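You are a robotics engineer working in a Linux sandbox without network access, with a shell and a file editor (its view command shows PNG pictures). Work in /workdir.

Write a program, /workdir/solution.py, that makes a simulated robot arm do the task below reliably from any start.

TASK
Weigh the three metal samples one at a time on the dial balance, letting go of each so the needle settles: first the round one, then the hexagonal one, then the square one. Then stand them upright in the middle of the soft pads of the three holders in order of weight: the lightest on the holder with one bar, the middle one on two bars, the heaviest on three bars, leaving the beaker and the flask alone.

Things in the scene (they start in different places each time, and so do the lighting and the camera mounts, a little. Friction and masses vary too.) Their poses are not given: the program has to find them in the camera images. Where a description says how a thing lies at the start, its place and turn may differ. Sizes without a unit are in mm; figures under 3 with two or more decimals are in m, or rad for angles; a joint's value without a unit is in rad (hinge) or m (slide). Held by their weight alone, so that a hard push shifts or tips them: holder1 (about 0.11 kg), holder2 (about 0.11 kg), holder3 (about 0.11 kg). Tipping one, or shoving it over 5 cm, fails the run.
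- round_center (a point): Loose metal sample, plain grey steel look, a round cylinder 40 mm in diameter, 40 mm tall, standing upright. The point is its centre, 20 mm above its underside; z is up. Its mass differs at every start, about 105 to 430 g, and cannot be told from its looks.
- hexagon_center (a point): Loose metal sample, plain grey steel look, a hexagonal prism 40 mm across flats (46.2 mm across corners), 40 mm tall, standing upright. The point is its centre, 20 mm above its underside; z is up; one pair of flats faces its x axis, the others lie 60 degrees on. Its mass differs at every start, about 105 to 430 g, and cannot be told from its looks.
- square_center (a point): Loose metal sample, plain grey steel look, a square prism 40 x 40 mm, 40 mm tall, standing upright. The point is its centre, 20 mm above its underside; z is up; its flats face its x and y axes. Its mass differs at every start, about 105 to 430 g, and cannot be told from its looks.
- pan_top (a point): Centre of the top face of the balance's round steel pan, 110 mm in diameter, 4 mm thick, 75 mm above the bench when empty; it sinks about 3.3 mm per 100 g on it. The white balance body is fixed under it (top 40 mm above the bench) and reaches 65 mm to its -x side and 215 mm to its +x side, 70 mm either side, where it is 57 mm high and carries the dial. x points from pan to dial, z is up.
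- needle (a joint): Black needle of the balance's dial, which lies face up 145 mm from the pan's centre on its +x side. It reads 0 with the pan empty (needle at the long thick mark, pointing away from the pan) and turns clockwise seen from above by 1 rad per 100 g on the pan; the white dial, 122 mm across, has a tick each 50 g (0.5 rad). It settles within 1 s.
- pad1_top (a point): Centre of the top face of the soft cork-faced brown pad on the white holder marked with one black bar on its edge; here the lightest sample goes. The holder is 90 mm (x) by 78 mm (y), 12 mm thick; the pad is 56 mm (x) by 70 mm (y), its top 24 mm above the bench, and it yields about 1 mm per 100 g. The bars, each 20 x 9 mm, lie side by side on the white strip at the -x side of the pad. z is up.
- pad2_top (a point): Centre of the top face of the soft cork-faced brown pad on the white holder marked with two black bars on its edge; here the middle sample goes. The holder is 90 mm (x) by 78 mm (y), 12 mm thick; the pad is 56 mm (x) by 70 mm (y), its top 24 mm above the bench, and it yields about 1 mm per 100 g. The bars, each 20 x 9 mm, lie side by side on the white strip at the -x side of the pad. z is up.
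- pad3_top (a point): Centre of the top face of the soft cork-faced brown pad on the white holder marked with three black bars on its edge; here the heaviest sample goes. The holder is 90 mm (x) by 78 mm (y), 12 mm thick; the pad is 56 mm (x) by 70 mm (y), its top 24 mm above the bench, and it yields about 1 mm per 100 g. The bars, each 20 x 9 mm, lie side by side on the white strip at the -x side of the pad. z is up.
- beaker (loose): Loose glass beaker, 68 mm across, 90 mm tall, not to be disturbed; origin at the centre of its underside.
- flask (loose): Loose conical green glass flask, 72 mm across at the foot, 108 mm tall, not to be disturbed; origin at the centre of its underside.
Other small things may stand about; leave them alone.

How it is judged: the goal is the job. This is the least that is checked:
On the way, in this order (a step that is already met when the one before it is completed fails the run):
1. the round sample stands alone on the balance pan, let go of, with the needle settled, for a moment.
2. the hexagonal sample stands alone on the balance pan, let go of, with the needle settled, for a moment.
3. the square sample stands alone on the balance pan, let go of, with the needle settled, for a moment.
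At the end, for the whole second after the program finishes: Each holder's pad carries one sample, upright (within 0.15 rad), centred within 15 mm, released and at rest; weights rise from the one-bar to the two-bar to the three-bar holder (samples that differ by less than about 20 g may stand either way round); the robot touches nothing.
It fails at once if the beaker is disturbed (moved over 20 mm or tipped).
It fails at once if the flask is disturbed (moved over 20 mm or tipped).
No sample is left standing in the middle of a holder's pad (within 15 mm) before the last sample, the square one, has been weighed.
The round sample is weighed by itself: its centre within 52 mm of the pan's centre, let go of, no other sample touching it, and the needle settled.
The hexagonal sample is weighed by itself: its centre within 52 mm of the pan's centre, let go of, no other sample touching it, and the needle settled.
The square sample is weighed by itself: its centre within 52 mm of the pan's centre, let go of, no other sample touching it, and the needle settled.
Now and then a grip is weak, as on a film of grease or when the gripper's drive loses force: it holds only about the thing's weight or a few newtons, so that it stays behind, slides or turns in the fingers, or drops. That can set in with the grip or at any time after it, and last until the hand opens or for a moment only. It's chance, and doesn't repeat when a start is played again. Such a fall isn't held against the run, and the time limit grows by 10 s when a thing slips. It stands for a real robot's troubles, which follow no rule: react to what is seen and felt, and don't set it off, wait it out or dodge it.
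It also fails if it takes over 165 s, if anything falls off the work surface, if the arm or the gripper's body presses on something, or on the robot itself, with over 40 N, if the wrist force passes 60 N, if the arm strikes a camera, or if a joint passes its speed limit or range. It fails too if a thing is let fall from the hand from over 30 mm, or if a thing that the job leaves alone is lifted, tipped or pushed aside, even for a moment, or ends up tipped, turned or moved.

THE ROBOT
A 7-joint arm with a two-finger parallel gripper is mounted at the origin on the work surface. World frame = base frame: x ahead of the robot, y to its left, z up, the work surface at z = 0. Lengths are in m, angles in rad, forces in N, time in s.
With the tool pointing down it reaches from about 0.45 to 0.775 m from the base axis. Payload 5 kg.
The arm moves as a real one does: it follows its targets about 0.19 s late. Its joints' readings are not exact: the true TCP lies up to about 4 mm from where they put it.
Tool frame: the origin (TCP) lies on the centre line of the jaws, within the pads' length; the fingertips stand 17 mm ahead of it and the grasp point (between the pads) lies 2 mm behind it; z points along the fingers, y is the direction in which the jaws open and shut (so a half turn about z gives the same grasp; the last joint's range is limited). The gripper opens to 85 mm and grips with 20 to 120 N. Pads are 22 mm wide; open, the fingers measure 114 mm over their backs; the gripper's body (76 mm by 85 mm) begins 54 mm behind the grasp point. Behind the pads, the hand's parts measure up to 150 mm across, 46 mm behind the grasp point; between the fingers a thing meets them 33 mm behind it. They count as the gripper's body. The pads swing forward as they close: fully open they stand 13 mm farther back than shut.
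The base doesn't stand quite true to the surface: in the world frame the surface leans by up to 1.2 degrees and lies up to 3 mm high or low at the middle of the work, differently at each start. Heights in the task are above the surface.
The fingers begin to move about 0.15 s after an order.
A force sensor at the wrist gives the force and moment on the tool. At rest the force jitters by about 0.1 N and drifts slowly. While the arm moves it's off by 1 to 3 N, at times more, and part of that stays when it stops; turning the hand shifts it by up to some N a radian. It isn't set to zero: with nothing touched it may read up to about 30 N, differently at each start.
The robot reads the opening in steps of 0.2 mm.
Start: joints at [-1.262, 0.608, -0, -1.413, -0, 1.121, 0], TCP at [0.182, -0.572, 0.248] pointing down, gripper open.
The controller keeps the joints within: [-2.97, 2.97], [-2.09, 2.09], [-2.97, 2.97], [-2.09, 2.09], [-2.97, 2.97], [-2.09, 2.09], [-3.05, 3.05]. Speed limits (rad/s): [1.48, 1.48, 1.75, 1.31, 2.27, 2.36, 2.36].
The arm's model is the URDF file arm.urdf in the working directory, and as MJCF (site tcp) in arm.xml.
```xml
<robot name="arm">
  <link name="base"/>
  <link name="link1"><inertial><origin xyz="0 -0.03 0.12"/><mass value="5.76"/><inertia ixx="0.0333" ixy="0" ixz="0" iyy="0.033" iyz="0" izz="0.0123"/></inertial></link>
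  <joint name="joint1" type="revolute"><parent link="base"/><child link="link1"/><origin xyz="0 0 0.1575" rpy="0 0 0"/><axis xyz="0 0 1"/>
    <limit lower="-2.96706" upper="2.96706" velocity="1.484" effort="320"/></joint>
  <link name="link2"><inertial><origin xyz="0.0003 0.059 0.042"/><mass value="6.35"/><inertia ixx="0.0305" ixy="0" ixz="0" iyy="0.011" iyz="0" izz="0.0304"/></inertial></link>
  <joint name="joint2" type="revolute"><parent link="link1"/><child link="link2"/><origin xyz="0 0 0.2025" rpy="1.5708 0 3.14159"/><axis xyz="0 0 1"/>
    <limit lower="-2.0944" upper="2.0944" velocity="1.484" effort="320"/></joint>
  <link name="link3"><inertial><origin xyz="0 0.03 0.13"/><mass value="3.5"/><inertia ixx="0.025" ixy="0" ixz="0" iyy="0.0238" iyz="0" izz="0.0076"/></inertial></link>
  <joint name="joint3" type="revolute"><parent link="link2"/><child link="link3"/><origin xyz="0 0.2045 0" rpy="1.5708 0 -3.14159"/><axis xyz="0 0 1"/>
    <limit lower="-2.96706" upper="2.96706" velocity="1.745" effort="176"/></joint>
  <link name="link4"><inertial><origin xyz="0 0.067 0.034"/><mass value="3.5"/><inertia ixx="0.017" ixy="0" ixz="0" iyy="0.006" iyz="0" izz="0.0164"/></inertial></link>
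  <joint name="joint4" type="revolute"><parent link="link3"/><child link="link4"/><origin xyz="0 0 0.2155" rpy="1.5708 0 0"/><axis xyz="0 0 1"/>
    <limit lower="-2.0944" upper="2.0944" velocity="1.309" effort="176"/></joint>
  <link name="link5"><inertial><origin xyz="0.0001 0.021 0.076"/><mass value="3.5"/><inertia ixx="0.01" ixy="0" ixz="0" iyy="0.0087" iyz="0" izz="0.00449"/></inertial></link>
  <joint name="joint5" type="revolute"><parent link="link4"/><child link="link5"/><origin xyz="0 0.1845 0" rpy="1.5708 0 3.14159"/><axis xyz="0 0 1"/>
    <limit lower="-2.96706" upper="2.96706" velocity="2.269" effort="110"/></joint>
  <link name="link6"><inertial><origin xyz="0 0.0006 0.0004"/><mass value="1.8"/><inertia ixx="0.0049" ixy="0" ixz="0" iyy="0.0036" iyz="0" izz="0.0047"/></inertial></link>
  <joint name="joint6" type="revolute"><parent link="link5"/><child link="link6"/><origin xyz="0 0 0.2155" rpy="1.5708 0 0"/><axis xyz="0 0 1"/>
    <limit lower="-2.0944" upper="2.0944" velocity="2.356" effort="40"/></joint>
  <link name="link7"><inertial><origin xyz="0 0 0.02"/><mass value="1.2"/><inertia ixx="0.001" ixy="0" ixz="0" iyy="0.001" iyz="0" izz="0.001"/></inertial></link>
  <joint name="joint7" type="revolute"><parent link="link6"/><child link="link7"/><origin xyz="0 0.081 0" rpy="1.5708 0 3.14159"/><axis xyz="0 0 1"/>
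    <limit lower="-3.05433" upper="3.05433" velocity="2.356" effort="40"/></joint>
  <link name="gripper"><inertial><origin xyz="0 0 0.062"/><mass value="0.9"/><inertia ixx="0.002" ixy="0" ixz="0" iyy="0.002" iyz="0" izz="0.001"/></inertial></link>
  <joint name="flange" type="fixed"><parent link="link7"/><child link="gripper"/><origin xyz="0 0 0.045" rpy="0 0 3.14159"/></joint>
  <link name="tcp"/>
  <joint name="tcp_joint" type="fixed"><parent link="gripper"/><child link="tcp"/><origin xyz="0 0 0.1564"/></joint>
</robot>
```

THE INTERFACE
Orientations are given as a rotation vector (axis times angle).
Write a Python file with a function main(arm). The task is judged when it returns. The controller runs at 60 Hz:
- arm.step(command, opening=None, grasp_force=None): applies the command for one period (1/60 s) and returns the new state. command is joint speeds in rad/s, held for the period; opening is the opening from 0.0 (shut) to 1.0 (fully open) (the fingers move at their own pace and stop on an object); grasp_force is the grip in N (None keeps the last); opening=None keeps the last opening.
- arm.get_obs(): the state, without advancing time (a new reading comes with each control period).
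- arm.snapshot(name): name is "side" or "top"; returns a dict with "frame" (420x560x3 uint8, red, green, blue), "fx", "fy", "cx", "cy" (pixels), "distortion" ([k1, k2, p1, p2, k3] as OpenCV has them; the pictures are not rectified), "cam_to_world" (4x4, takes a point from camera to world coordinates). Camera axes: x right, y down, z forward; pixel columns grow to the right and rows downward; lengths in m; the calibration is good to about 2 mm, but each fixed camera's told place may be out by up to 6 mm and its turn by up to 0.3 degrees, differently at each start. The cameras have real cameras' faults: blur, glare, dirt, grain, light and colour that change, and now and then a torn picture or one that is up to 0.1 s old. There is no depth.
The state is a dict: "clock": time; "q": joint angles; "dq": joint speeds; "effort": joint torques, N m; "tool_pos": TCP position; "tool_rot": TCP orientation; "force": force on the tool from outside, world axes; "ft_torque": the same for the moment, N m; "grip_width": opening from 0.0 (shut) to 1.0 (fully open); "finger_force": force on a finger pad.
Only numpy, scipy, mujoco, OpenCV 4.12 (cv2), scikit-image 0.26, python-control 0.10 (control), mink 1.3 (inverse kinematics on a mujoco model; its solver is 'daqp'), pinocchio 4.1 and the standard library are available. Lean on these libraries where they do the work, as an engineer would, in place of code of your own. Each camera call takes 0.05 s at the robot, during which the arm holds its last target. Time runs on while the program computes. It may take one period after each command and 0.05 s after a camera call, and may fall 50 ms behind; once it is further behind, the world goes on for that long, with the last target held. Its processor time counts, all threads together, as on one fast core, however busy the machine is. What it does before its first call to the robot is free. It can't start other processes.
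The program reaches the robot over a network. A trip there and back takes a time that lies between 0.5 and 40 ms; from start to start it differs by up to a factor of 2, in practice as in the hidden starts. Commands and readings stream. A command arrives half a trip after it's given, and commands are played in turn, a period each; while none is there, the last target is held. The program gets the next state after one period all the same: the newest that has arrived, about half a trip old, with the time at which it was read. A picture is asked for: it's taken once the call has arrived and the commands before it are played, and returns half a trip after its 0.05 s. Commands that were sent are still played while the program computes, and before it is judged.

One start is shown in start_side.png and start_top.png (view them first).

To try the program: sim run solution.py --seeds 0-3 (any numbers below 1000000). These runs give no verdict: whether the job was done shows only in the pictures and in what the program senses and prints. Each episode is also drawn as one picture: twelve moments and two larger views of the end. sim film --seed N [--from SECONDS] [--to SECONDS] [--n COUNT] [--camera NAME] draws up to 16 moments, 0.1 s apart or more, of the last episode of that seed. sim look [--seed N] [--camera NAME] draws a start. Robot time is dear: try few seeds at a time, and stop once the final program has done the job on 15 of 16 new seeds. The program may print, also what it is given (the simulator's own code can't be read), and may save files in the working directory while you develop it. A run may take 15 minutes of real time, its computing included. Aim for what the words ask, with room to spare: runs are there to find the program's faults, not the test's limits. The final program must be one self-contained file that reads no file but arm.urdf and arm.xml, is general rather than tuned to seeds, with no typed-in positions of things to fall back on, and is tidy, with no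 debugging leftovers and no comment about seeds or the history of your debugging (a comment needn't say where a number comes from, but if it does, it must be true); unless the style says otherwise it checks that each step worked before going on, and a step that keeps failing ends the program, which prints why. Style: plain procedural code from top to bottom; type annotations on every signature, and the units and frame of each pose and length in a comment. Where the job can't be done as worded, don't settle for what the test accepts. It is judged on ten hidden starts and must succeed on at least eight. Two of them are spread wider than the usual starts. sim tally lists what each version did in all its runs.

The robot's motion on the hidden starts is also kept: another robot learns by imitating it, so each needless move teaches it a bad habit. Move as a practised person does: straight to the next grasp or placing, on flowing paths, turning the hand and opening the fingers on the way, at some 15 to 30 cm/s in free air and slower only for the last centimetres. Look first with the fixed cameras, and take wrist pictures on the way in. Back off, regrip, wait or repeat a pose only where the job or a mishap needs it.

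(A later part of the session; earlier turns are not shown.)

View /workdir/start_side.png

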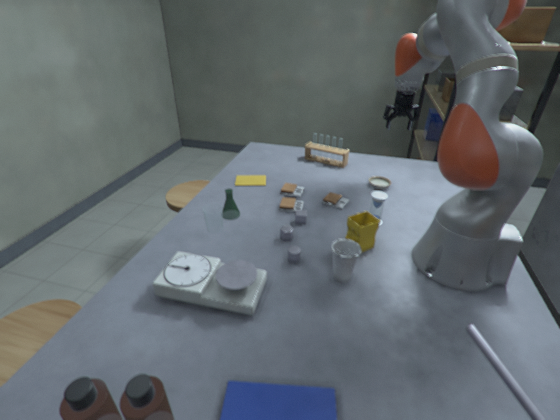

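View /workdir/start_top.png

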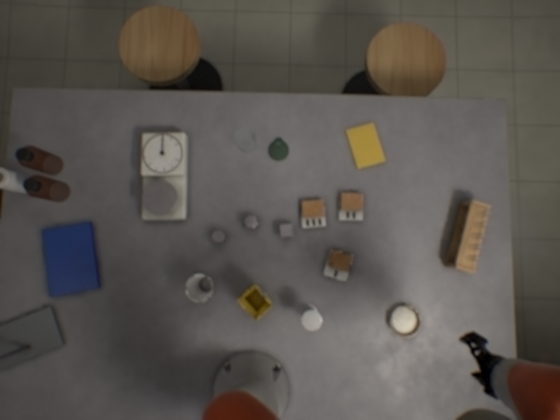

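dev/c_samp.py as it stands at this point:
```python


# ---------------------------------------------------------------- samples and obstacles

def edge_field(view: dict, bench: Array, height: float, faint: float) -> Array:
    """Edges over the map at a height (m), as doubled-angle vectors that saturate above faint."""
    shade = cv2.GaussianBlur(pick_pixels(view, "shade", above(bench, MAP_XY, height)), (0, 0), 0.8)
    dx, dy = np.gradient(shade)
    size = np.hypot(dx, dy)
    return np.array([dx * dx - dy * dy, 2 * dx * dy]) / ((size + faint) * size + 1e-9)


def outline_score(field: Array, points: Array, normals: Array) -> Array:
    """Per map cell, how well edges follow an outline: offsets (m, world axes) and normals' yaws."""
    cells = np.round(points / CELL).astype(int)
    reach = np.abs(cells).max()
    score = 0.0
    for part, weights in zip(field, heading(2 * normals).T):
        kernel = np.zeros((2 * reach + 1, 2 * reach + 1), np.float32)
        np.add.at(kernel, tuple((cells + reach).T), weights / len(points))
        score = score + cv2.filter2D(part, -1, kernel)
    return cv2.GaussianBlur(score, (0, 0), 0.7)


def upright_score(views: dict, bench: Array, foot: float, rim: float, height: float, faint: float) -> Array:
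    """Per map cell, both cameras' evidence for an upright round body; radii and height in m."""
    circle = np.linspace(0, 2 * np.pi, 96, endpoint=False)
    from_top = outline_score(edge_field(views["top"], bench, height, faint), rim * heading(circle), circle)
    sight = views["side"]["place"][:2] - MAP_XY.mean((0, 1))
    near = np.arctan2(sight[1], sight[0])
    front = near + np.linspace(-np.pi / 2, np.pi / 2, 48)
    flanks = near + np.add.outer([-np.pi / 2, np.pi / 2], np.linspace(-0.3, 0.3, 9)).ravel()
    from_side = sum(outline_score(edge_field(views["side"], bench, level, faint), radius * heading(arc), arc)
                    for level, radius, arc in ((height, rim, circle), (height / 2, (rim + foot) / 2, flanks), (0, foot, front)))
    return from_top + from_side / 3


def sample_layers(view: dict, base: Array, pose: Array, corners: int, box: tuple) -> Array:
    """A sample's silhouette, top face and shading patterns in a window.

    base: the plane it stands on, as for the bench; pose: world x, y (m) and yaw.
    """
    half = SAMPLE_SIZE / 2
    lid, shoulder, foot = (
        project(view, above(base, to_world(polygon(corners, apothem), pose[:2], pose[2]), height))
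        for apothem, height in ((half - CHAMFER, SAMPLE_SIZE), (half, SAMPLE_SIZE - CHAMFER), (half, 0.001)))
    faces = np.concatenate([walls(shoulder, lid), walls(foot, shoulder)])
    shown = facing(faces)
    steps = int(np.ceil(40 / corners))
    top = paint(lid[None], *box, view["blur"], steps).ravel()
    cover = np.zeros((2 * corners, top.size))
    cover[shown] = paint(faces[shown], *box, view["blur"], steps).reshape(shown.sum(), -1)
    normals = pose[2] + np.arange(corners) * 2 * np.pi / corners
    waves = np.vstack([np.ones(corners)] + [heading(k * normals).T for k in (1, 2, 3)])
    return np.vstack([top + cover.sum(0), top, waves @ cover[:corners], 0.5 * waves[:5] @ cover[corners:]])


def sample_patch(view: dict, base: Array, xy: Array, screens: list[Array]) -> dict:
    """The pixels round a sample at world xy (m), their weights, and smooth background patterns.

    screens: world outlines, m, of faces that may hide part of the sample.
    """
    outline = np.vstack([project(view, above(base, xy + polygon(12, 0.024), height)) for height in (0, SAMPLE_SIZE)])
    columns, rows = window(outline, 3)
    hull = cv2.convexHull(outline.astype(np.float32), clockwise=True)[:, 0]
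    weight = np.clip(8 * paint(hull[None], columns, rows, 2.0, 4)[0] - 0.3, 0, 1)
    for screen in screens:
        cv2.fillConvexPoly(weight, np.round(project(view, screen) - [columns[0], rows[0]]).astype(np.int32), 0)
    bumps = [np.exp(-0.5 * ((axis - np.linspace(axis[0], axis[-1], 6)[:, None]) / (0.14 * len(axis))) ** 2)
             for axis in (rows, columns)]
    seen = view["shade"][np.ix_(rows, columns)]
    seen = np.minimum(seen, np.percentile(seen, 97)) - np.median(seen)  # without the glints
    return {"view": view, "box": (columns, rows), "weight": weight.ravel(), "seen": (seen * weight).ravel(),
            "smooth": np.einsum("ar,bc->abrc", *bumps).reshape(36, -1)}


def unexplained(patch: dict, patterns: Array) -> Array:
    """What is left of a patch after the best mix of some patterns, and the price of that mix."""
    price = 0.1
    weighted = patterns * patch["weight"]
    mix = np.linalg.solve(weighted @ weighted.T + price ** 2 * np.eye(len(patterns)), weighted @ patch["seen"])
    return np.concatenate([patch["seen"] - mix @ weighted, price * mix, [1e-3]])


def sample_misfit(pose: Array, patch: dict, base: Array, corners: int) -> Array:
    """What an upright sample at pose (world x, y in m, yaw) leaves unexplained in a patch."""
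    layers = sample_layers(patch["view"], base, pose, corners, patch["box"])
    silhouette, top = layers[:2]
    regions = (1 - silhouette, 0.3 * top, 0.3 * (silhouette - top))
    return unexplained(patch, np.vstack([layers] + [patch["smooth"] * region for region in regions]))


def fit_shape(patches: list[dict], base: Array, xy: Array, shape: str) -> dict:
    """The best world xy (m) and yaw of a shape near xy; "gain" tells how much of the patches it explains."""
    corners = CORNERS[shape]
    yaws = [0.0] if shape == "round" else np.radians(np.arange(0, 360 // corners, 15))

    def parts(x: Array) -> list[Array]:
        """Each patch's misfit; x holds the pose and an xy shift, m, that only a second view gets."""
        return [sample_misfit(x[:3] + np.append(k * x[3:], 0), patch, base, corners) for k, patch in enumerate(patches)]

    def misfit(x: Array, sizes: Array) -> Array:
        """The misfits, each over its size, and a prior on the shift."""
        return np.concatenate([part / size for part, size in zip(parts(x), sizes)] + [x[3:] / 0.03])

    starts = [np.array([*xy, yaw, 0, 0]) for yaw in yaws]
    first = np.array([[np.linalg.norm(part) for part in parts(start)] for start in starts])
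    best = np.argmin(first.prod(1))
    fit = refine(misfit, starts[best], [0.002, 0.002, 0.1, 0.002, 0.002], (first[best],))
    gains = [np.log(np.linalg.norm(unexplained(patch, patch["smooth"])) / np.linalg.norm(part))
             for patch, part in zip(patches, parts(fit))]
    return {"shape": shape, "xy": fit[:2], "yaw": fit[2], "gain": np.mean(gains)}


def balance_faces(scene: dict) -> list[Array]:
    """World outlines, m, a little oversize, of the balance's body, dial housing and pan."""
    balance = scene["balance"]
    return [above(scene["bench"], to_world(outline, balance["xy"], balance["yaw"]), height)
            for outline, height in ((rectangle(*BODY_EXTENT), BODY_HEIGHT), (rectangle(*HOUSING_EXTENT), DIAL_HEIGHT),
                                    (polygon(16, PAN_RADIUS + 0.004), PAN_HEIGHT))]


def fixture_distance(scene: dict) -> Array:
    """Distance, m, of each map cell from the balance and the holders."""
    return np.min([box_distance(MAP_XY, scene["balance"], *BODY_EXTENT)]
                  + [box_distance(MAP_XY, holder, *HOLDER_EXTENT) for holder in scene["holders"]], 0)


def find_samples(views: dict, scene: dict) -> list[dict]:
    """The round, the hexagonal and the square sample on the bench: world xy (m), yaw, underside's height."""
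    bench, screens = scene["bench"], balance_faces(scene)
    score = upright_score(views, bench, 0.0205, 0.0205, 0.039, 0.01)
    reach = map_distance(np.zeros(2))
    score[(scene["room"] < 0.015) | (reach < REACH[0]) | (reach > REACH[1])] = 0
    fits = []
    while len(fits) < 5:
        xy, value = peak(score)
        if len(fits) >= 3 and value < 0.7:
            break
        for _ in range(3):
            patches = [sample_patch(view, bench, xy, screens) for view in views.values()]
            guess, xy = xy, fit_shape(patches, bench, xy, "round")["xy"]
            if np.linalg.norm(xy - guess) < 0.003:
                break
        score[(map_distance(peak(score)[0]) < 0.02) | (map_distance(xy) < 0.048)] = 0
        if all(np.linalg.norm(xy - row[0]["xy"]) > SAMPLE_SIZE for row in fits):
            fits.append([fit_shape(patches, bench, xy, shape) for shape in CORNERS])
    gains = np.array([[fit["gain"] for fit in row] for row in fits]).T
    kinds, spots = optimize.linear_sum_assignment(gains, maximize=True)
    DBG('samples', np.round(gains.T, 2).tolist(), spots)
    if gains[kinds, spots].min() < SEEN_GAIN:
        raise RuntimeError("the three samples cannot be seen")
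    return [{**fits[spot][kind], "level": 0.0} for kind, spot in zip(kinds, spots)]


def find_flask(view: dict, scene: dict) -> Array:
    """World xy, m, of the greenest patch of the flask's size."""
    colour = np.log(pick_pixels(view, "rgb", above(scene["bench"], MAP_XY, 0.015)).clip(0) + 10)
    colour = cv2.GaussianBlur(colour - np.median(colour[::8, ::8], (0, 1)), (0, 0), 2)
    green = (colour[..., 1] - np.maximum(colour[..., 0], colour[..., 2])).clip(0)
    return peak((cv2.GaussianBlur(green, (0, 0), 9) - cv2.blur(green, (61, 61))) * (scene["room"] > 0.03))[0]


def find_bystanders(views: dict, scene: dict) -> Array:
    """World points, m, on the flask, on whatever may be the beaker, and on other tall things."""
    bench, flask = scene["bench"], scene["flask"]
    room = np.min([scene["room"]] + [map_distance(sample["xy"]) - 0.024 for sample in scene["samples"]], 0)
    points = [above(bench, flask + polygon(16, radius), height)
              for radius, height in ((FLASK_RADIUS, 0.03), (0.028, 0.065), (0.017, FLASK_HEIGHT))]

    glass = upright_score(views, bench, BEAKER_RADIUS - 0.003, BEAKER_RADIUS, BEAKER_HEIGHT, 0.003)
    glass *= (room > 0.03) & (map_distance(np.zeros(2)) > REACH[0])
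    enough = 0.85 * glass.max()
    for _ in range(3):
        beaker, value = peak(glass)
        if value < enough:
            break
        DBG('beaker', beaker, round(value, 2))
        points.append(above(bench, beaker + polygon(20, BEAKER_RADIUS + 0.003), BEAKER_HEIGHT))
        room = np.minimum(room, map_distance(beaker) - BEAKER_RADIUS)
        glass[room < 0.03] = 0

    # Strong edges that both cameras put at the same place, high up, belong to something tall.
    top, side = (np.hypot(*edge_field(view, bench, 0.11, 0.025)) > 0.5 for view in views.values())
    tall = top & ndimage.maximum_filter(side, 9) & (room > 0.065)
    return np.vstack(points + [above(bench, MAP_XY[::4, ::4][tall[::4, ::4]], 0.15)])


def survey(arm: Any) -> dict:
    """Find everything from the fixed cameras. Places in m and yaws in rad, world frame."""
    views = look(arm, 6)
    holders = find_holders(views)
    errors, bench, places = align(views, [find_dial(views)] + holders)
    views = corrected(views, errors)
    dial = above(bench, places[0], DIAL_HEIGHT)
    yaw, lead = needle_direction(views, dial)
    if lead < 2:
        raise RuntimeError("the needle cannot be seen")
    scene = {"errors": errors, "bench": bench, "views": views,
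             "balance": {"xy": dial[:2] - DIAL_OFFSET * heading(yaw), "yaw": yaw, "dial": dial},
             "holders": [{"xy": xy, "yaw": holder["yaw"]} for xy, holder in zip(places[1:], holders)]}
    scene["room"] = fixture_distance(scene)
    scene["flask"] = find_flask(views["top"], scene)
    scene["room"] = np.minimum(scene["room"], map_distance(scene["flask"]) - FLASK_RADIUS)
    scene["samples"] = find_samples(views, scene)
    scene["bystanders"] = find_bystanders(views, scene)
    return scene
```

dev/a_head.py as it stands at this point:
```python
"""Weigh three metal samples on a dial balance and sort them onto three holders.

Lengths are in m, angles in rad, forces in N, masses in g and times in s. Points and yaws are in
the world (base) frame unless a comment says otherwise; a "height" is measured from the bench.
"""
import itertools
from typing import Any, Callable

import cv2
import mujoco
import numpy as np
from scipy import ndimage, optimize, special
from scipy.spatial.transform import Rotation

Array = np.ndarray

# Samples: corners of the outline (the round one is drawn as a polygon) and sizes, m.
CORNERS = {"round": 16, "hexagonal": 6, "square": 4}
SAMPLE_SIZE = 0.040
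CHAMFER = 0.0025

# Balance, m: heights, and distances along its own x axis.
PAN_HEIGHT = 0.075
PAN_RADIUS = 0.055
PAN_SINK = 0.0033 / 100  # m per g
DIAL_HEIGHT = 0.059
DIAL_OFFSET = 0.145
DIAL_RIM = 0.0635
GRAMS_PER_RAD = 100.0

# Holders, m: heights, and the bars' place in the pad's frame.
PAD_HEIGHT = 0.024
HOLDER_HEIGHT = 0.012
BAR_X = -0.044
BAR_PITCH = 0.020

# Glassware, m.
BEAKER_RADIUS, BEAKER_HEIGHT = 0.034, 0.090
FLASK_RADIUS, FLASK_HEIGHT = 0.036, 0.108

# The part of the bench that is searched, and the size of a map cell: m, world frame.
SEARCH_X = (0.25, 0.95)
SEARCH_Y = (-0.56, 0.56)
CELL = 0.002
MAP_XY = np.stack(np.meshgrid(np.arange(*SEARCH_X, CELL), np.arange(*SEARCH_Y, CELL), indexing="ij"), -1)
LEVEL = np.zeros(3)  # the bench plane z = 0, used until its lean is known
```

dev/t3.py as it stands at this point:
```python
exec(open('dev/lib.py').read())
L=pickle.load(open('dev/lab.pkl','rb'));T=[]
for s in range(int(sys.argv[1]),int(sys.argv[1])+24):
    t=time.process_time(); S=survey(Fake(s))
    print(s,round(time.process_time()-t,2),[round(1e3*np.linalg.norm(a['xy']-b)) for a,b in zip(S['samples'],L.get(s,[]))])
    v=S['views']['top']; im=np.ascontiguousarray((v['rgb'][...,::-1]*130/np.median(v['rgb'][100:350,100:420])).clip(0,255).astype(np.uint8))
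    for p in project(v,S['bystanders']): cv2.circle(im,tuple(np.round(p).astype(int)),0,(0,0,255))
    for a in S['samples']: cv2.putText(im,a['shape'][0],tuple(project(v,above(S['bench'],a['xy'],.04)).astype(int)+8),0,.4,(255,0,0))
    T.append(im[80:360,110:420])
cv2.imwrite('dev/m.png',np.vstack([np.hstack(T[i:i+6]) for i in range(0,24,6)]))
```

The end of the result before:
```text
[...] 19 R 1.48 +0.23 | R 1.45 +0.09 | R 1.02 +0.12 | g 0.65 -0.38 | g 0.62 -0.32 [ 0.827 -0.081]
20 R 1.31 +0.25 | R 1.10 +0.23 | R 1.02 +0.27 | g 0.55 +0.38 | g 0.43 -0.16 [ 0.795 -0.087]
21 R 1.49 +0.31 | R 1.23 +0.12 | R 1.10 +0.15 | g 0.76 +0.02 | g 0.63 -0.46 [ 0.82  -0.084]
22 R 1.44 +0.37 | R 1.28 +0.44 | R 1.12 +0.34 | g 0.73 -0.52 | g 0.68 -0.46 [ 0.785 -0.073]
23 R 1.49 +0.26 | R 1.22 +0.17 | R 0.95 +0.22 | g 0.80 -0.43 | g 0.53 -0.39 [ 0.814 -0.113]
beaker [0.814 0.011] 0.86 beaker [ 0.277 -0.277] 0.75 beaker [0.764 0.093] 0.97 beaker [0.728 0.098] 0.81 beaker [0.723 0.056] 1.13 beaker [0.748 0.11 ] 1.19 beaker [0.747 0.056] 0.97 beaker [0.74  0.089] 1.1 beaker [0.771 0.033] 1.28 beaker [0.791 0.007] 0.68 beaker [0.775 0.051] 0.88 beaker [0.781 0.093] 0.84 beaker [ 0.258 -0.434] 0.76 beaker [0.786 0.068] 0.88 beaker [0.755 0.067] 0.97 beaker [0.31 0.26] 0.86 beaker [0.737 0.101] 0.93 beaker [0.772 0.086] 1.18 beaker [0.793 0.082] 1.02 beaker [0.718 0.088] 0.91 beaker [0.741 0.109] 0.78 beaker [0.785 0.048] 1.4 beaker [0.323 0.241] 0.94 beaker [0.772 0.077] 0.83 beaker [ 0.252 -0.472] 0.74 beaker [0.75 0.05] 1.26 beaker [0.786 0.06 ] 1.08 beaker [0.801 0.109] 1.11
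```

```bash
cd /workdir; python - <<'E'
exec(open('dev/ed.py').read())
f='dev/c_samp.py'
setfn(f,'find_samples','''
def centre_on(views: dict, base: Array, xy: Array, screens: list[Array]) -> tuple[Array, list[dict]]:
    """Home in on the sample near world xy, m; returns where it is and each view's patch there."""
    for _ in range(3):
        patches = [sample_patch(view, base, xy, screens) for view in views.values()]
        guess, xy = xy, fit_shape(patches, base, xy, "round")["xy"]
        if np.linalg.norm(xy - guess) < 0.003:
            break
    return xy, patches


def find_samples(views: dict, scene: dict) -> list[dict]:
    """The round, the hexagonal and the square sample: world xy (m), yaw, and the underside's height (m)."""
    bench = scene["bench"]
    shade = pick_pixels(views["top"], "shade", above(bench, MAP_XY, SAMPLE_SIZE))
    bare = cv2.resize(ndimage.median_filter(shade[::8, ::8], 11), shade.shape[::-1])
    shadow = (bare - cv2.blur(shade, (11, 11)) - 0.12).clip(0)
    score = upright_score(views, bench, 0.0205, 0.0205, 0.039, 0.01) - 1.5 * shadow
    reach = map_distance(np.zeros(2))
    score[(scene["room"] < 0.015) | (reach < REACH[0]) | (reach > REACH[1])] = 0
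    fits, merits = [], []
    for _ in range(7):
        spot, value = peak(score)
        if len(fits) >= 3 and value < 0.65:
            break
        xy, patches = centre_on(views, bench, spot, balance_faces(scene))
        score[(map_distance(spot) < 0.02) | (map_distance(xy) < 0.045)] = 0
        if all(np.linalg.norm(xy - row[0]["xy"]) > SAMPLE_SIZE for row in fits):
            fits.append([fit_shape(patches, bench, xy, shape) for shape in CORNERS])
            merits.append([fit["gain"] + value for fit in fits[-1]])
    kinds, spots = optimize.linear_sum_assignment(np.transpose(merits), maximize=True)
    DBG('samples', np.round(merits, 2).tolist(), spots)
    samples = [{**fits[spot][kind], "level": 0.0} for kind, spot in zip(kinds, spots)]
    if sum(sample["gain"] > SEEN_GAIN for sample in samples) < 3:
        raise RuntimeError("the three samples cannot be seen")
    return samples
''')
rep('dev/a_head.py','import mujoco','import mink\nimport mujoco')
open('dev/a_head.py','a').write('''
# Motion: s, m/s and m/s^2.
PERIOD = 1 / 60
CRUISE_SPEED = 0.28
TOUCH_SPEED = 0.025
ACCELERATION = 0.9

# Gripping: m and N.
GRIP_HEIGHT = 0.025  # of the TCP over a sample's underside
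FULL_GAP = 0.085
OPEN_GAP = 0.064
GRIP_FORCE = 40.0
TOUCH_FORCE = 3.0
# The hand as boxes, m, tool frame: half length along the jaws, half width, underside over the TCP.
HAND = np.array([[0.048, 0.014, -0.017], [0.060, 0.020, 0.018], [0.072, 0.020, 0.036], [0.044, 0.040, 0.054]])
LOAD = np.array([[0.023, 0.026, -GRIP_HEIGHT]])
ATTEMPTS = 4
''')
E
cat > dev/d_move.py <<'E'


# ---------------------------------------------------------------- paths
# A hand pose is [x, y, z, jaw, tilt]: the TCP in the world frame (m), the world yaw of the
# direction in which the jaws shut, and the hand's lean about that direction (rad).

def obstacles(scene: dict, moved: dict | None) -> Array:
    """World points, m, on the upper edges of everything but the sample that is being moved."""
    bench = scene["bench"]
    outlines = balance_faces(scene)
    for holder in scene["holders"]:
        outlines += [above(bench, to_world(rectangle(*extent), holder["xy"], holder["yaw"]), height)
                     for extent, height in ((HOLDER_EXTENT, HOLDER_HEIGHT), (PAD_EXTENT, PAD_HEIGHT))]
    for sample in scene["samples"]:
        if sample is not moved:
            corners = to_world(polygon(min(CORNERS[sample["shape"]], 8), SAMPLE_SIZE / 2), sample["xy"], sample["yaw"])
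            outlines.append(above(bench, corners, sample["level"] + SAMPLE_SIZE))
    points = [scene["bystanders"]]
    for outline in outlines:
        following = np.roll(outline, -1, 0)
        count = int(np.linalg.norm(following - outline, axis=1).max() / 0.012) + 1
        points.append(np.linspace(outline, following, count, endpoint=False).reshape(-1, 3))
    return np.vstack(points)


def side_gaps(points: Array, poses: Array, boxes: Array) -> Array:
    """Level distance, m, by (pose, box, point), from boxes on the hand to world points."""
    offsets = points[None, :, :2] - poses[:, None, :2]
    along, across = (np.abs(offsets @ heading(poses[:, 3] + turn)[..., None]).swapaxes(1, 2) for turn in (0, np.pi / 2))
    return np.maximum(along - boxes[:, :1], across - boxes[:, 1:2])


def clearance(points: Array, poses: Array) -> Array:
    """For each hand pose, the level distance, m, to the nearest world point high enough to be hit."""
    in_reach = points[:, 2] > poses[:, 2, None, None] + HAND[:, 2:] - 0.003
    return np.where(in_reach, side_gaps(points, poses, HAND), 1.0).min((1, 2))


def best_pose(points: Array, place: Array, jaws: Array, jaw_now: float) -> Array:
    """The hand pose at a world place (m) whose jaw yaw, out of jaws, has room and needs least turning."""
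    wrist = np.arctan2(place[1], place[0]) - jaws - np.pi / 2
    poses = np.array([[*place, jaw, 0.0] for jaw in jaws[np.abs(wrist) < 2.7]])
    merit = np.minimum(clearance(points, poses), 0.022) - 0.004 * np.abs(poses[:, 3] - jaw_now)
    return poses[np.argmax(merit)]


def arch(start: Array, end: Array, points: Array, boxes: Array) -> Array:
    """Hand poses from start to end: up, over the world points (m) in a low arch, and straight down."""
    t = np.linspace(0, 1, 61)
    progress = t * t * (3 - 2 * t)
    poses = start + progress[:, None] * (end - start)
    radii = np.hypot(poses[:, 0], poses[:, 1])
    bulge = progress * (1 - progress)
    outward = ((min(0.45, radii[0], radii[-1]) - radii)[1:-1] / bulge[1:-1]).max().clip(0)
    poses[:, :2] *= (1 + outward * bulge / radii)[:, None]  # stay within the arm's reach

    gaps = side_gaps(points, poses[::2], boxes)
    tops = points[:, 2] - boxes[:, 2:]
    margins = np.clip(np.minimum(gaps[0], gaps[-1]) - 0.002, 0.003, 0.02)
    needed = np.where(gaps < margins, tops + 0.02, 0).max((1, 2))
    needed = np.interp(t, t[::2], ndimage.maximum_filter1d(needed, 3))

    poses[:, 2] += 3 * t * (1 - t) * np.clip(0.25 * np.linalg.norm(end[:2] - start[:2]), 0.005, 0.05)
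    legs = np.array(list(itertools.product(np.arange(0.015, 0.22, 0.005), repeat=2)))
    heights = poses[:, 2] + legs @ np.array([1 - progress, progress])
    poses[:, 2] = heights[np.argmin(legs.sum(1) + 100 * (needed - heights).clip(0).max(1))]
    return np.vstack([start, poses, end])


def timed(path: Array, creep: float) -> Array:
    """One hand pose per period along a path of poses; the last creep metres go at touching speed."""
    metric = np.array([1, 1, 1, 0.2, 0.3])  # m of path per m or rad
    lengths = np.append(0, np.cumsum(np.linalg.norm(np.diff(path, axis=0) * metric, axis=1) + 1e-9))
    stations, step = np.linspace(0, lengths[-1], int(lengths[-1] / 0.001) + 5, retstep=True)
    poses = np.array([np.interp(stations, lengths, column) for column in path.T]).T
    bends = np.linalg.norm(np.gradient(np.gradient(poses[:, :3], step, axis=0), step, axis=0), axis=1)
    squares = np.minimum(CRUISE_SPEED ** 2, ACCELERATION / (ndimage.gaussian_filter1d(bends, 4) + 1e-6))
    squares[stations > lengths[-1] - creep] = TOUCH_SPEED ** 2
    squares[[0, -1]] = 0
    gained = 2 * ACCELERATION * stations
    squares = np.minimum(np.minimum.accumulate(squares - gained) + gained,
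                         np.minimum.accumulate((squares + gained)[::-1])[::-1] - gained)
    speeds = np.sqrt(squares.clip(0))
    times = np.append(0, np.cumsum(2 * step / (speeds[1:] + speeds[:-1])))
    ticks = np.arange(-2 * PERIOD, times[-1] + 3 * PERIOD, PERIOD)
    poses = np.array([np.interp(ticks, times, column) for column in poses.T]).T
    return ndimage.uniform_filter1d(poses, 5, axis=0, mode="nearest")


# ---------------------------------------------------------------- the arm

def hand_turn(pose: Array) -> Array:
    """Rotation matrix, tool frame to world frame, of a hand pose."""
    return Rotation.from_euler("ZY", [pose[3] - np.pi / 2, np.pi + pose[4]]).as_matrix()


def connect(arm: Any) -> dict:
    """The robot's record: its kinematic model, the commanded pose and finger gap (m), and its readings."""
    model = mujoco.MjModel.from_xml_path("arm.xml")
    posture = mink.PostureTask(model, cost=[0, 0, 0.02, 0, 0, 0, 0])
    posture.set_target(np.zeros(7))
    speeds = {f"joint{k + 1}": 0.8 * limit for k, limit in enumerate([1.48, 1.48, 1.75, 1.31, 2.27, 2.36, 2.36])}
    limits = [mink.ConfigurationLimit(model, gain=0.3, min_distance_from_limits=0.02), mink.VelocityLimit(model, speeds)]
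    state = arm.get_obs()
    joints = np.array(state["q"])
    return {"arm": arm, "joints": mink.Configuration(model, joints), "limits": limits, "states": [state],
            "tasks": [mink.FrameTask("tcp", "site", position_cost=1.0, orientation_cost=0.1), posture],
            "pose": np.array([*state["tool_pos"], joints[0] - joints[6] - np.pi / 2, 0.0]), "gap": FULL_GAP}


def tick(robot: dict, pose: Array) -> None:
    """Command a hand pose, and the current finger gap, for one period."""
    turn = mink.SO3.from_matrix(hand_turn(pose))
    robot["tasks"][0].set_target(mink.SE3.from_rotation_and_translation(turn, pose[:3]))
    speeds = mink.solve_ik(robot["joints"], robot["tasks"], PERIOD, "daqp", damping=1e-5, limits=robot["limits"])
    robot["joints"].integrate_inplace(speeds, PERIOD)
    robot["pose"] = pose
    robot["states"].append(robot["arm"].step(speeds, robot["gap"] / FULL_GAP, GRIP_FORCE))
    DBGTICK(robot)


def wait(robot: dict, seconds: float) -> None:
    """Hold the commanded pose."""
    for _ in range(round(seconds / PERIOD)):
        tick(robot, robot["pose"])


def settle(robot: dict, within: float) -> None:
    """Wait, for up to a second, until the TCP has come within some metres of the commanded place."""
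    for _ in range(60):
        if np.linalg.norm(robot["states"][-1]["tool_pos"] - robot["pose"][:3]) < within:
            break
        tick(robot, robot["pose"])


def finger_gap(robot: dict) -> float:
    """The measured gap between the pads, m."""
    return robot["states"][-1]["grip_width"] * FULL_GAP
E
cat > dev/exp.py <<'E'


def go(robot, path, creep=0.0):
    for p in timed(path, creep): tick(robot, p)

def main(arm):
    robot = connect(arm); scene = survey(arm); b=scene['bench']; bal=scene['balance']
    print(arm.get_obs()['clock'], Rotation.from_matrix(hand_turn(robot['pose'])).as_rotvec(), robot['states'][0]['tool_rot'])
    def read():
        V=corrected(look(arm,1),scene['errors']); DBGSAVE('dial',V)
        print(round(arm.get_obs()['clock'],2),[(n,round((bal['yaw']-a)%(2*np.pi)*100),round(l,1)) for n in V for a,l in [needle_direction({n:V[n]},bal['dial'])]])
    for s in scene['samples'][1:]:
        pts=obstacles(scene,s); robot['gap']=OPEN_GAP; n=CORNERS[s['shape']]
        g=best_pose(pts,above(b,s['xy'],GRIP_HEIGHT),s['yaw']+np.arange(-n,n)*2*np.pi/n,robot['pose'][3])
        go(robot,arch(robot['pose'],g,obstacles(scene,None),HAND)); settle(robot,.002)
        robot['gap']=0; wait(robot,.8)
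        p=np.array([*above(b,bal['xy'],PAN_HEIGHT+GRIP_HEIGHT-.006),g[3],0])
        go(robot,arch(g,p,pts,np.vstack([HAND,LOAD])),.015); settle(robot,.0005); read()
        robot['gap']=OPEN_GAP
        for k in range(5): wait(robot,.1); read()
        robot['gap']=0; wait(robot,.8)
        T=timed(arch(p,g-[0,0,.012,0,0],pts,np.vstack([HAND,LOAD])),.03)
        for q in T:
            tick(robot,q); F=[x['force'][2] for x in robot['states'][-20:]]
            if q[2]<g[2]+.015 and np.mean(F[-2:])-np.median(F[:10])>4: break
        q=q.copy(); q[2]=robot['states'][-1]['tool_pos'][2]; go(robot,np.array([robot['pose'],q])); wait(robot,.3)
        robot['gap']=OPEN_GAP; wait(robot,.6)
    go(robot,np.array([q,q+[0,0,.1,0,0]]))
E
cat > dev/dbg.py <<'E'


import pickle as _p
np.set_printoptions(suppress=True,linewidth=200,precision=4)
_L={'ticks':[],'saved':[]}; _A=[]
def DBG(*a):
    if a[0] not in ('holders','align','dial','beaker'): print(round(_A[0].get_obs()['clock'],1),*a)
def DBGTICK(r): _L['ticks'].append((r['states'][-1],r['pose'],r['gap']))
def DBGSAVE(k,v): _L['saved'].append((k,v))
_main=main
def main(arm):
    _A.append(arm)
    try: _main(arm)
    finally:
        n=f"dev/data/log_{int(abs(_L['ticks'][0][0]['force'][0])*1e7)}.pkl"; _p.dump(_L,open(n,'wb')); print(n)
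E
cat > dev/run.sh <<'E'
#!/bin/bash
sim run $1 --seeds $2 > dev/run.log; cat dev/run.log >> dev/all.log; grep -v 'dev/data/log_\|printed:' dev/run.log
python - <<'P'
import re,os
for blk in re.split(r'(?m)^seed ',open('dev/run.log').read())[1:]:
    m=re.search(r'dev/data/log_\d+\.pkl',blk)
    if m: os.rename(m.group(0),f'dev/data/r{blk.split(":")[0]}.pkl')
P
E
cat > dev/plot.py <<'E'
import pickle,sys,numpy as np,cv2
L=pickle.load(open(f'dev/data/r{sys.argv[1]}.pkl','rb'))['ticks']
t=np.array([s['clock'] for s,_,_ in L]); a,b=(float(sys.argv[2]),float(sys.argv[3])) if len(sys.argv)>2 else (t[0],t[-1]); m=(t>=a)&(t<=b)
P=np.array([s['tool_pos'] for s,_,_ in L]);F=np.array([s['force'] for s,_,_ in L]);F-=F[0]
rows=[('z',[P[:,2]*1e3,[p[2]*1e3 for _,p,_ in L]]),('F zxy',[F[:,2],F[:,0],F[:,1]]),('gap/cmd/ff',[[s['grip_width']*85 for s,_,_ in L],[g*1e3 for _,_,g in L],[s['finger_force'] for s,_,_ in L]]),('speed',[np.linalg.norm(np.gradient(P,axis=0),axis=1)*60])]
im=np.full((250*4,1500,3),255,np.uint8)
for k,(n,ys) in enumerate(rows):
    ys=np.array(ys)[:,m];lo,hi=ys.min(),ys.max()
    for v in np.linspace(lo,hi,6): y=int(250*k+235-(v-lo)/(hi-lo)*220); cv2.line(im,(50,y),(1500,y),(220,)*3); cv2.putText(im,f'{v:.2f}',(0,y),0,.4,0)
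    for y,c in zip(ys,[(200,0,0),(0,150,0),(0,0,220)]): cv2.polylines(im,[np.stack([50+(t[m]-a)/(b-a)*1440,250*k+235-(y-lo)/(hi-lo)*220],1).astype(np.int32)],False,c,1,cv2.LINE_AA)
    cv2.putText(im,n,(60,250*k+12),0,.5,0)
for v in np.linspace(a,b,16): cv2.putText(im,f'{v:.1f}',(int(40+(v-a)/(b-a)*1440),998),0,.4,0)
cv2.imwrite('dev/p.png',im)
E
chmod +x dev/run.sh; cat dev/[a-d]_*.py dev/exp.py dev/dbg.py > dev/try.py; dev/run.sh dev/try.py 1; python dev/plot.py 1
```

View /workdir/dev/p.png

```text
seed 1: stopped at 15.04 s: the force at the wrist passed 60 N (15.04 s, 1.5 s of it while the program computed)
  peaks (forces smoothed over 0.04 s; joint_speed as a share of its limit): {'wrist_N': 60.55, 'joint_speed': 0.39}
    2.4 samples [[2.42, 2.28, 2.05], [2.15, 2.49, 2.01], [1.68, 1.7, 2.15]] [0 1 2]
    2.5667 [-2.5367  1.8534  0.    ] [-2.5366  1.8534  0.    ]
    10.17 [('top', 199, 14.6), ('side', 206, 32.3)]
    10.45 [('top', 204, 17.2), ('side', 206, 31.0)]
    10.73 [('top', 223, 16.7), ('side', 249, 26.1)]
    11.02 [('top', 248, 22.0), ('side', 260, 22.8)]
    11.31 [('top', 253, 22.5), ('side', 263, 22.7)]
    11.59 [('top', 255, 25.3), ('side', 264, 20.6)]
seed 1 drawn, picture: /workdir/pics/film_25_1.png
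1 run
```

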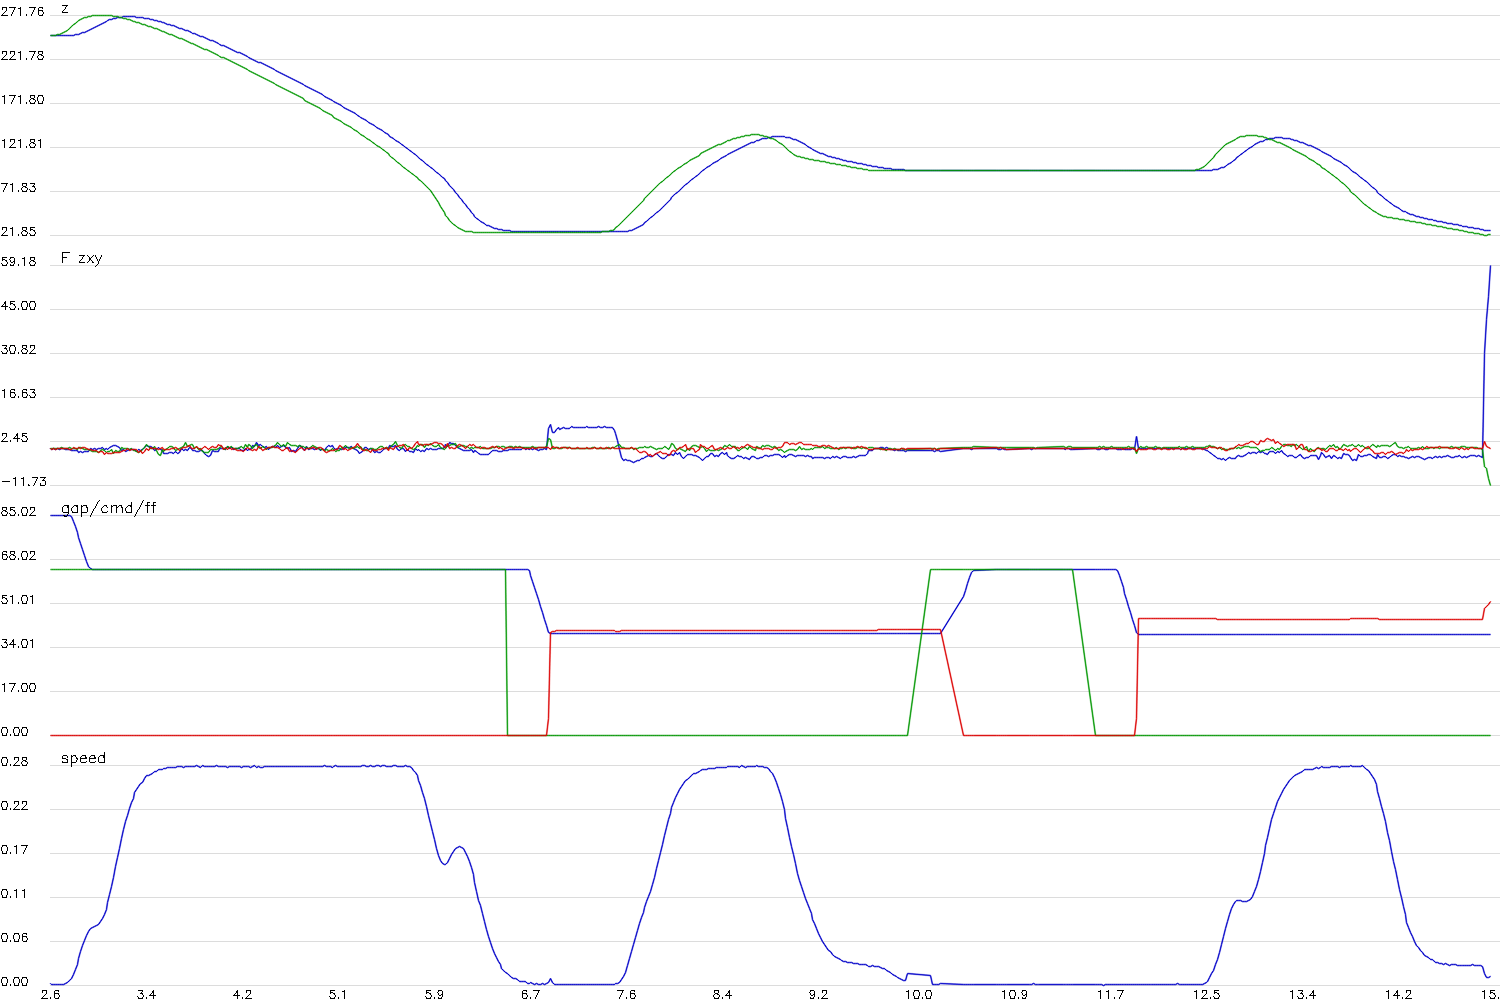

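```bash
cd /workdir; python - <<'E'
exec(open('dev/lib.py').read())
VERB[0]=False
S=survey(Fake(1)); L=pickle.load(open('dev/data/r1.pkl','rb'))
for dz in (-.002,0,.002,.004,.006):
    print(dz,[[round(needle_direction({n:V[n]},S['balance']['dial']+[0,0,dz])[0],3) for n in V] for V in (S['views'],L['saved'][0][1],L['saved'][-1][1])])
for s,p,g in L['ticks'][-8:]: print(s['clock'],s['tool_pos'][2]*1e3,p[2]*1e3,s['force'],s['finger_force'])
exec(open('dev/ed.py').read())
rep('dev/a_head.py','GRIP_FORCE = 40.0','GRIP_FORCE = 20.0');rep('dev/a_head.py','TOUCH_SPEED = 0.025','TOUCH_SPEED = 0.012')
rep('dev/exp.py',"go(robot,np.array([robot['pose'],q])); wait(robot,.3)","tick(robot,q+[0,0,.0005,0,0]); wait(robot,.4)")
rep('dev/exp.py',"np.vstack([HAND,LOAD])),.03)","np.vstack([HAND,LOAD])),.022 if n==6 else 0)")
E
cat dev/[a-d]_*.py dev/exp.py dev/dbg.py > dev/try.py; dev/run.sh dev/try.py 1; python dev/plot.py 1
```

View /workdir/dev/p.png

```text
-0.002 [[0.236, 0.218], [4.573, 4.538], [3.997, 3.988]]
0 [[0.209, 0.305], [4.555, 4.485], [3.997, 3.901]]
0.002 [[0.183, 0.401], [4.538, 4.433], [4.006, 3.822]]
0.004 [[0.157, 0.471], [4.52, 4.381], [4.014, 3.752]]
0.006 [[0.131, 0.532], [4.503, 4.32], [4.023, 3.683]]
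14.8917 29.135634717986612 23.51369121469974 [ 1.247 -6.071 -5.286] 44.82826073945034
14.9083 28.706919550887267 23.097024568866406 [ 0.91  -5.963 -4.936] 44.82904705713736
14.925 28.284530938837918 22.68035792303307 [ 0.865 -6.153 -5.146] 44.829212306358386
14.9417 27.87238438540919 22.263691277199733 [ 0.629 -6.073 -5.339] 44.829376983689144
14.9583 27.487125117886134 21.847024631366395 [-5.042 -3.932 27.93 ] 48.88337735377718
14.975 27.376300967709124 21.847024631366395 [-5.771 -5.606 39.157] 49.77150535793044
14.9917 27.309060634128464 21.903001310471378 [-8.753 -5.686 46.547] 50.510642295121215
15.0083 27.212494235424067 22.014954668681344 [-10.935  -5.956  56.57 ] 51.66143758571707
seed 1: stopped at 29.49 s: the program stopped with an error, or used up its computing time (29.49 s, 1.49 s of it while the program computed)
  peaks (forces smoothed over 0.04 s; joint_speed as a share of its limit): {'wrist_N': 29.02, 'joint_speed': 0.63}
    Traceback (most recent call last):
      File "/workdir/dev/try.py", line 751, in main
    OSError: [Errno 27] File too large
    2.4 samples [[2.42, 2.28, 2.05], [2.15, 2.49, 2.01], [1.68, 1.7, 2.15]] [0 1 2]
    2.5583 [-2.5367  1.8534  0.    ] [-2.5366  1.8534  0.    ]
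    10.76 [('top', 191, 12.8), ('side', 202, 32.3)]
    11.04 [('top', 202, 18.8), ('side', 209, 32.0)]
    11.32 [('top', 234, 21.1), ('side', 250, 25.7)]
    11.61 [('top', 248, 22.5), ('side', 260, 22.1)]
    11.9 [('top', 253, 23.7), ('side', 264, 21.9)]
    12.18 [('top', 255, 25.0), ('side', 264, 22.7)]
    23.22 [('top', 6, 20.3), ('side', 625, 22.6)]
    23.5 [('top', 6, 17.3), ('side', 625, 19.0)]
    23.78 [('top', 6, 19.1), ('side', 625, 21.2)]
    24.07 [('top', 6, 11.8), ('side', 626, 13.0)]
    24.36 [('top', 7, 12.0), ('side', 625, 15.5)]
    24.64 [('top', 7, 12.7), ('side', 625, 13.5)]
seed 1 drawn, picture: /workdir/pics/film_26_1.png
1 run
```

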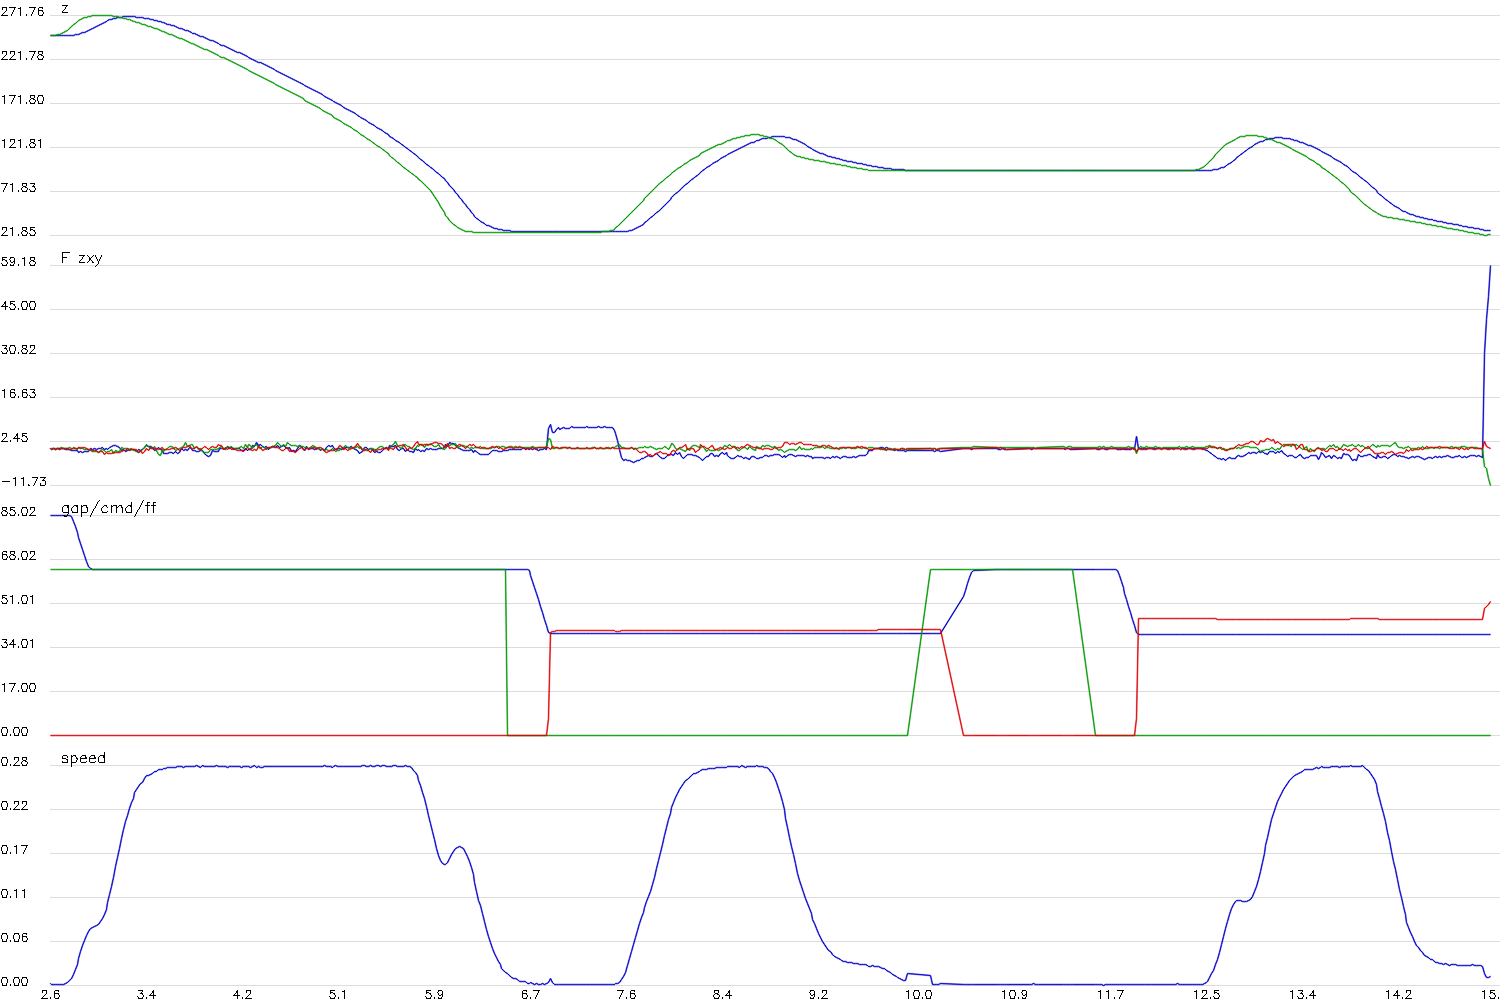

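```bash
cd /workdir; rm -f dev/data/log_*; sim film --seed 1 --from 19 --to 22 --n 12 --camera side; cp $(ls -t pics/* | head -1) dev/f.png
```

View /workdir/dev/f.png

View /workdir/pics/film_26_1.png

```text
picture: /workdir/pics/part_0_1.png
```

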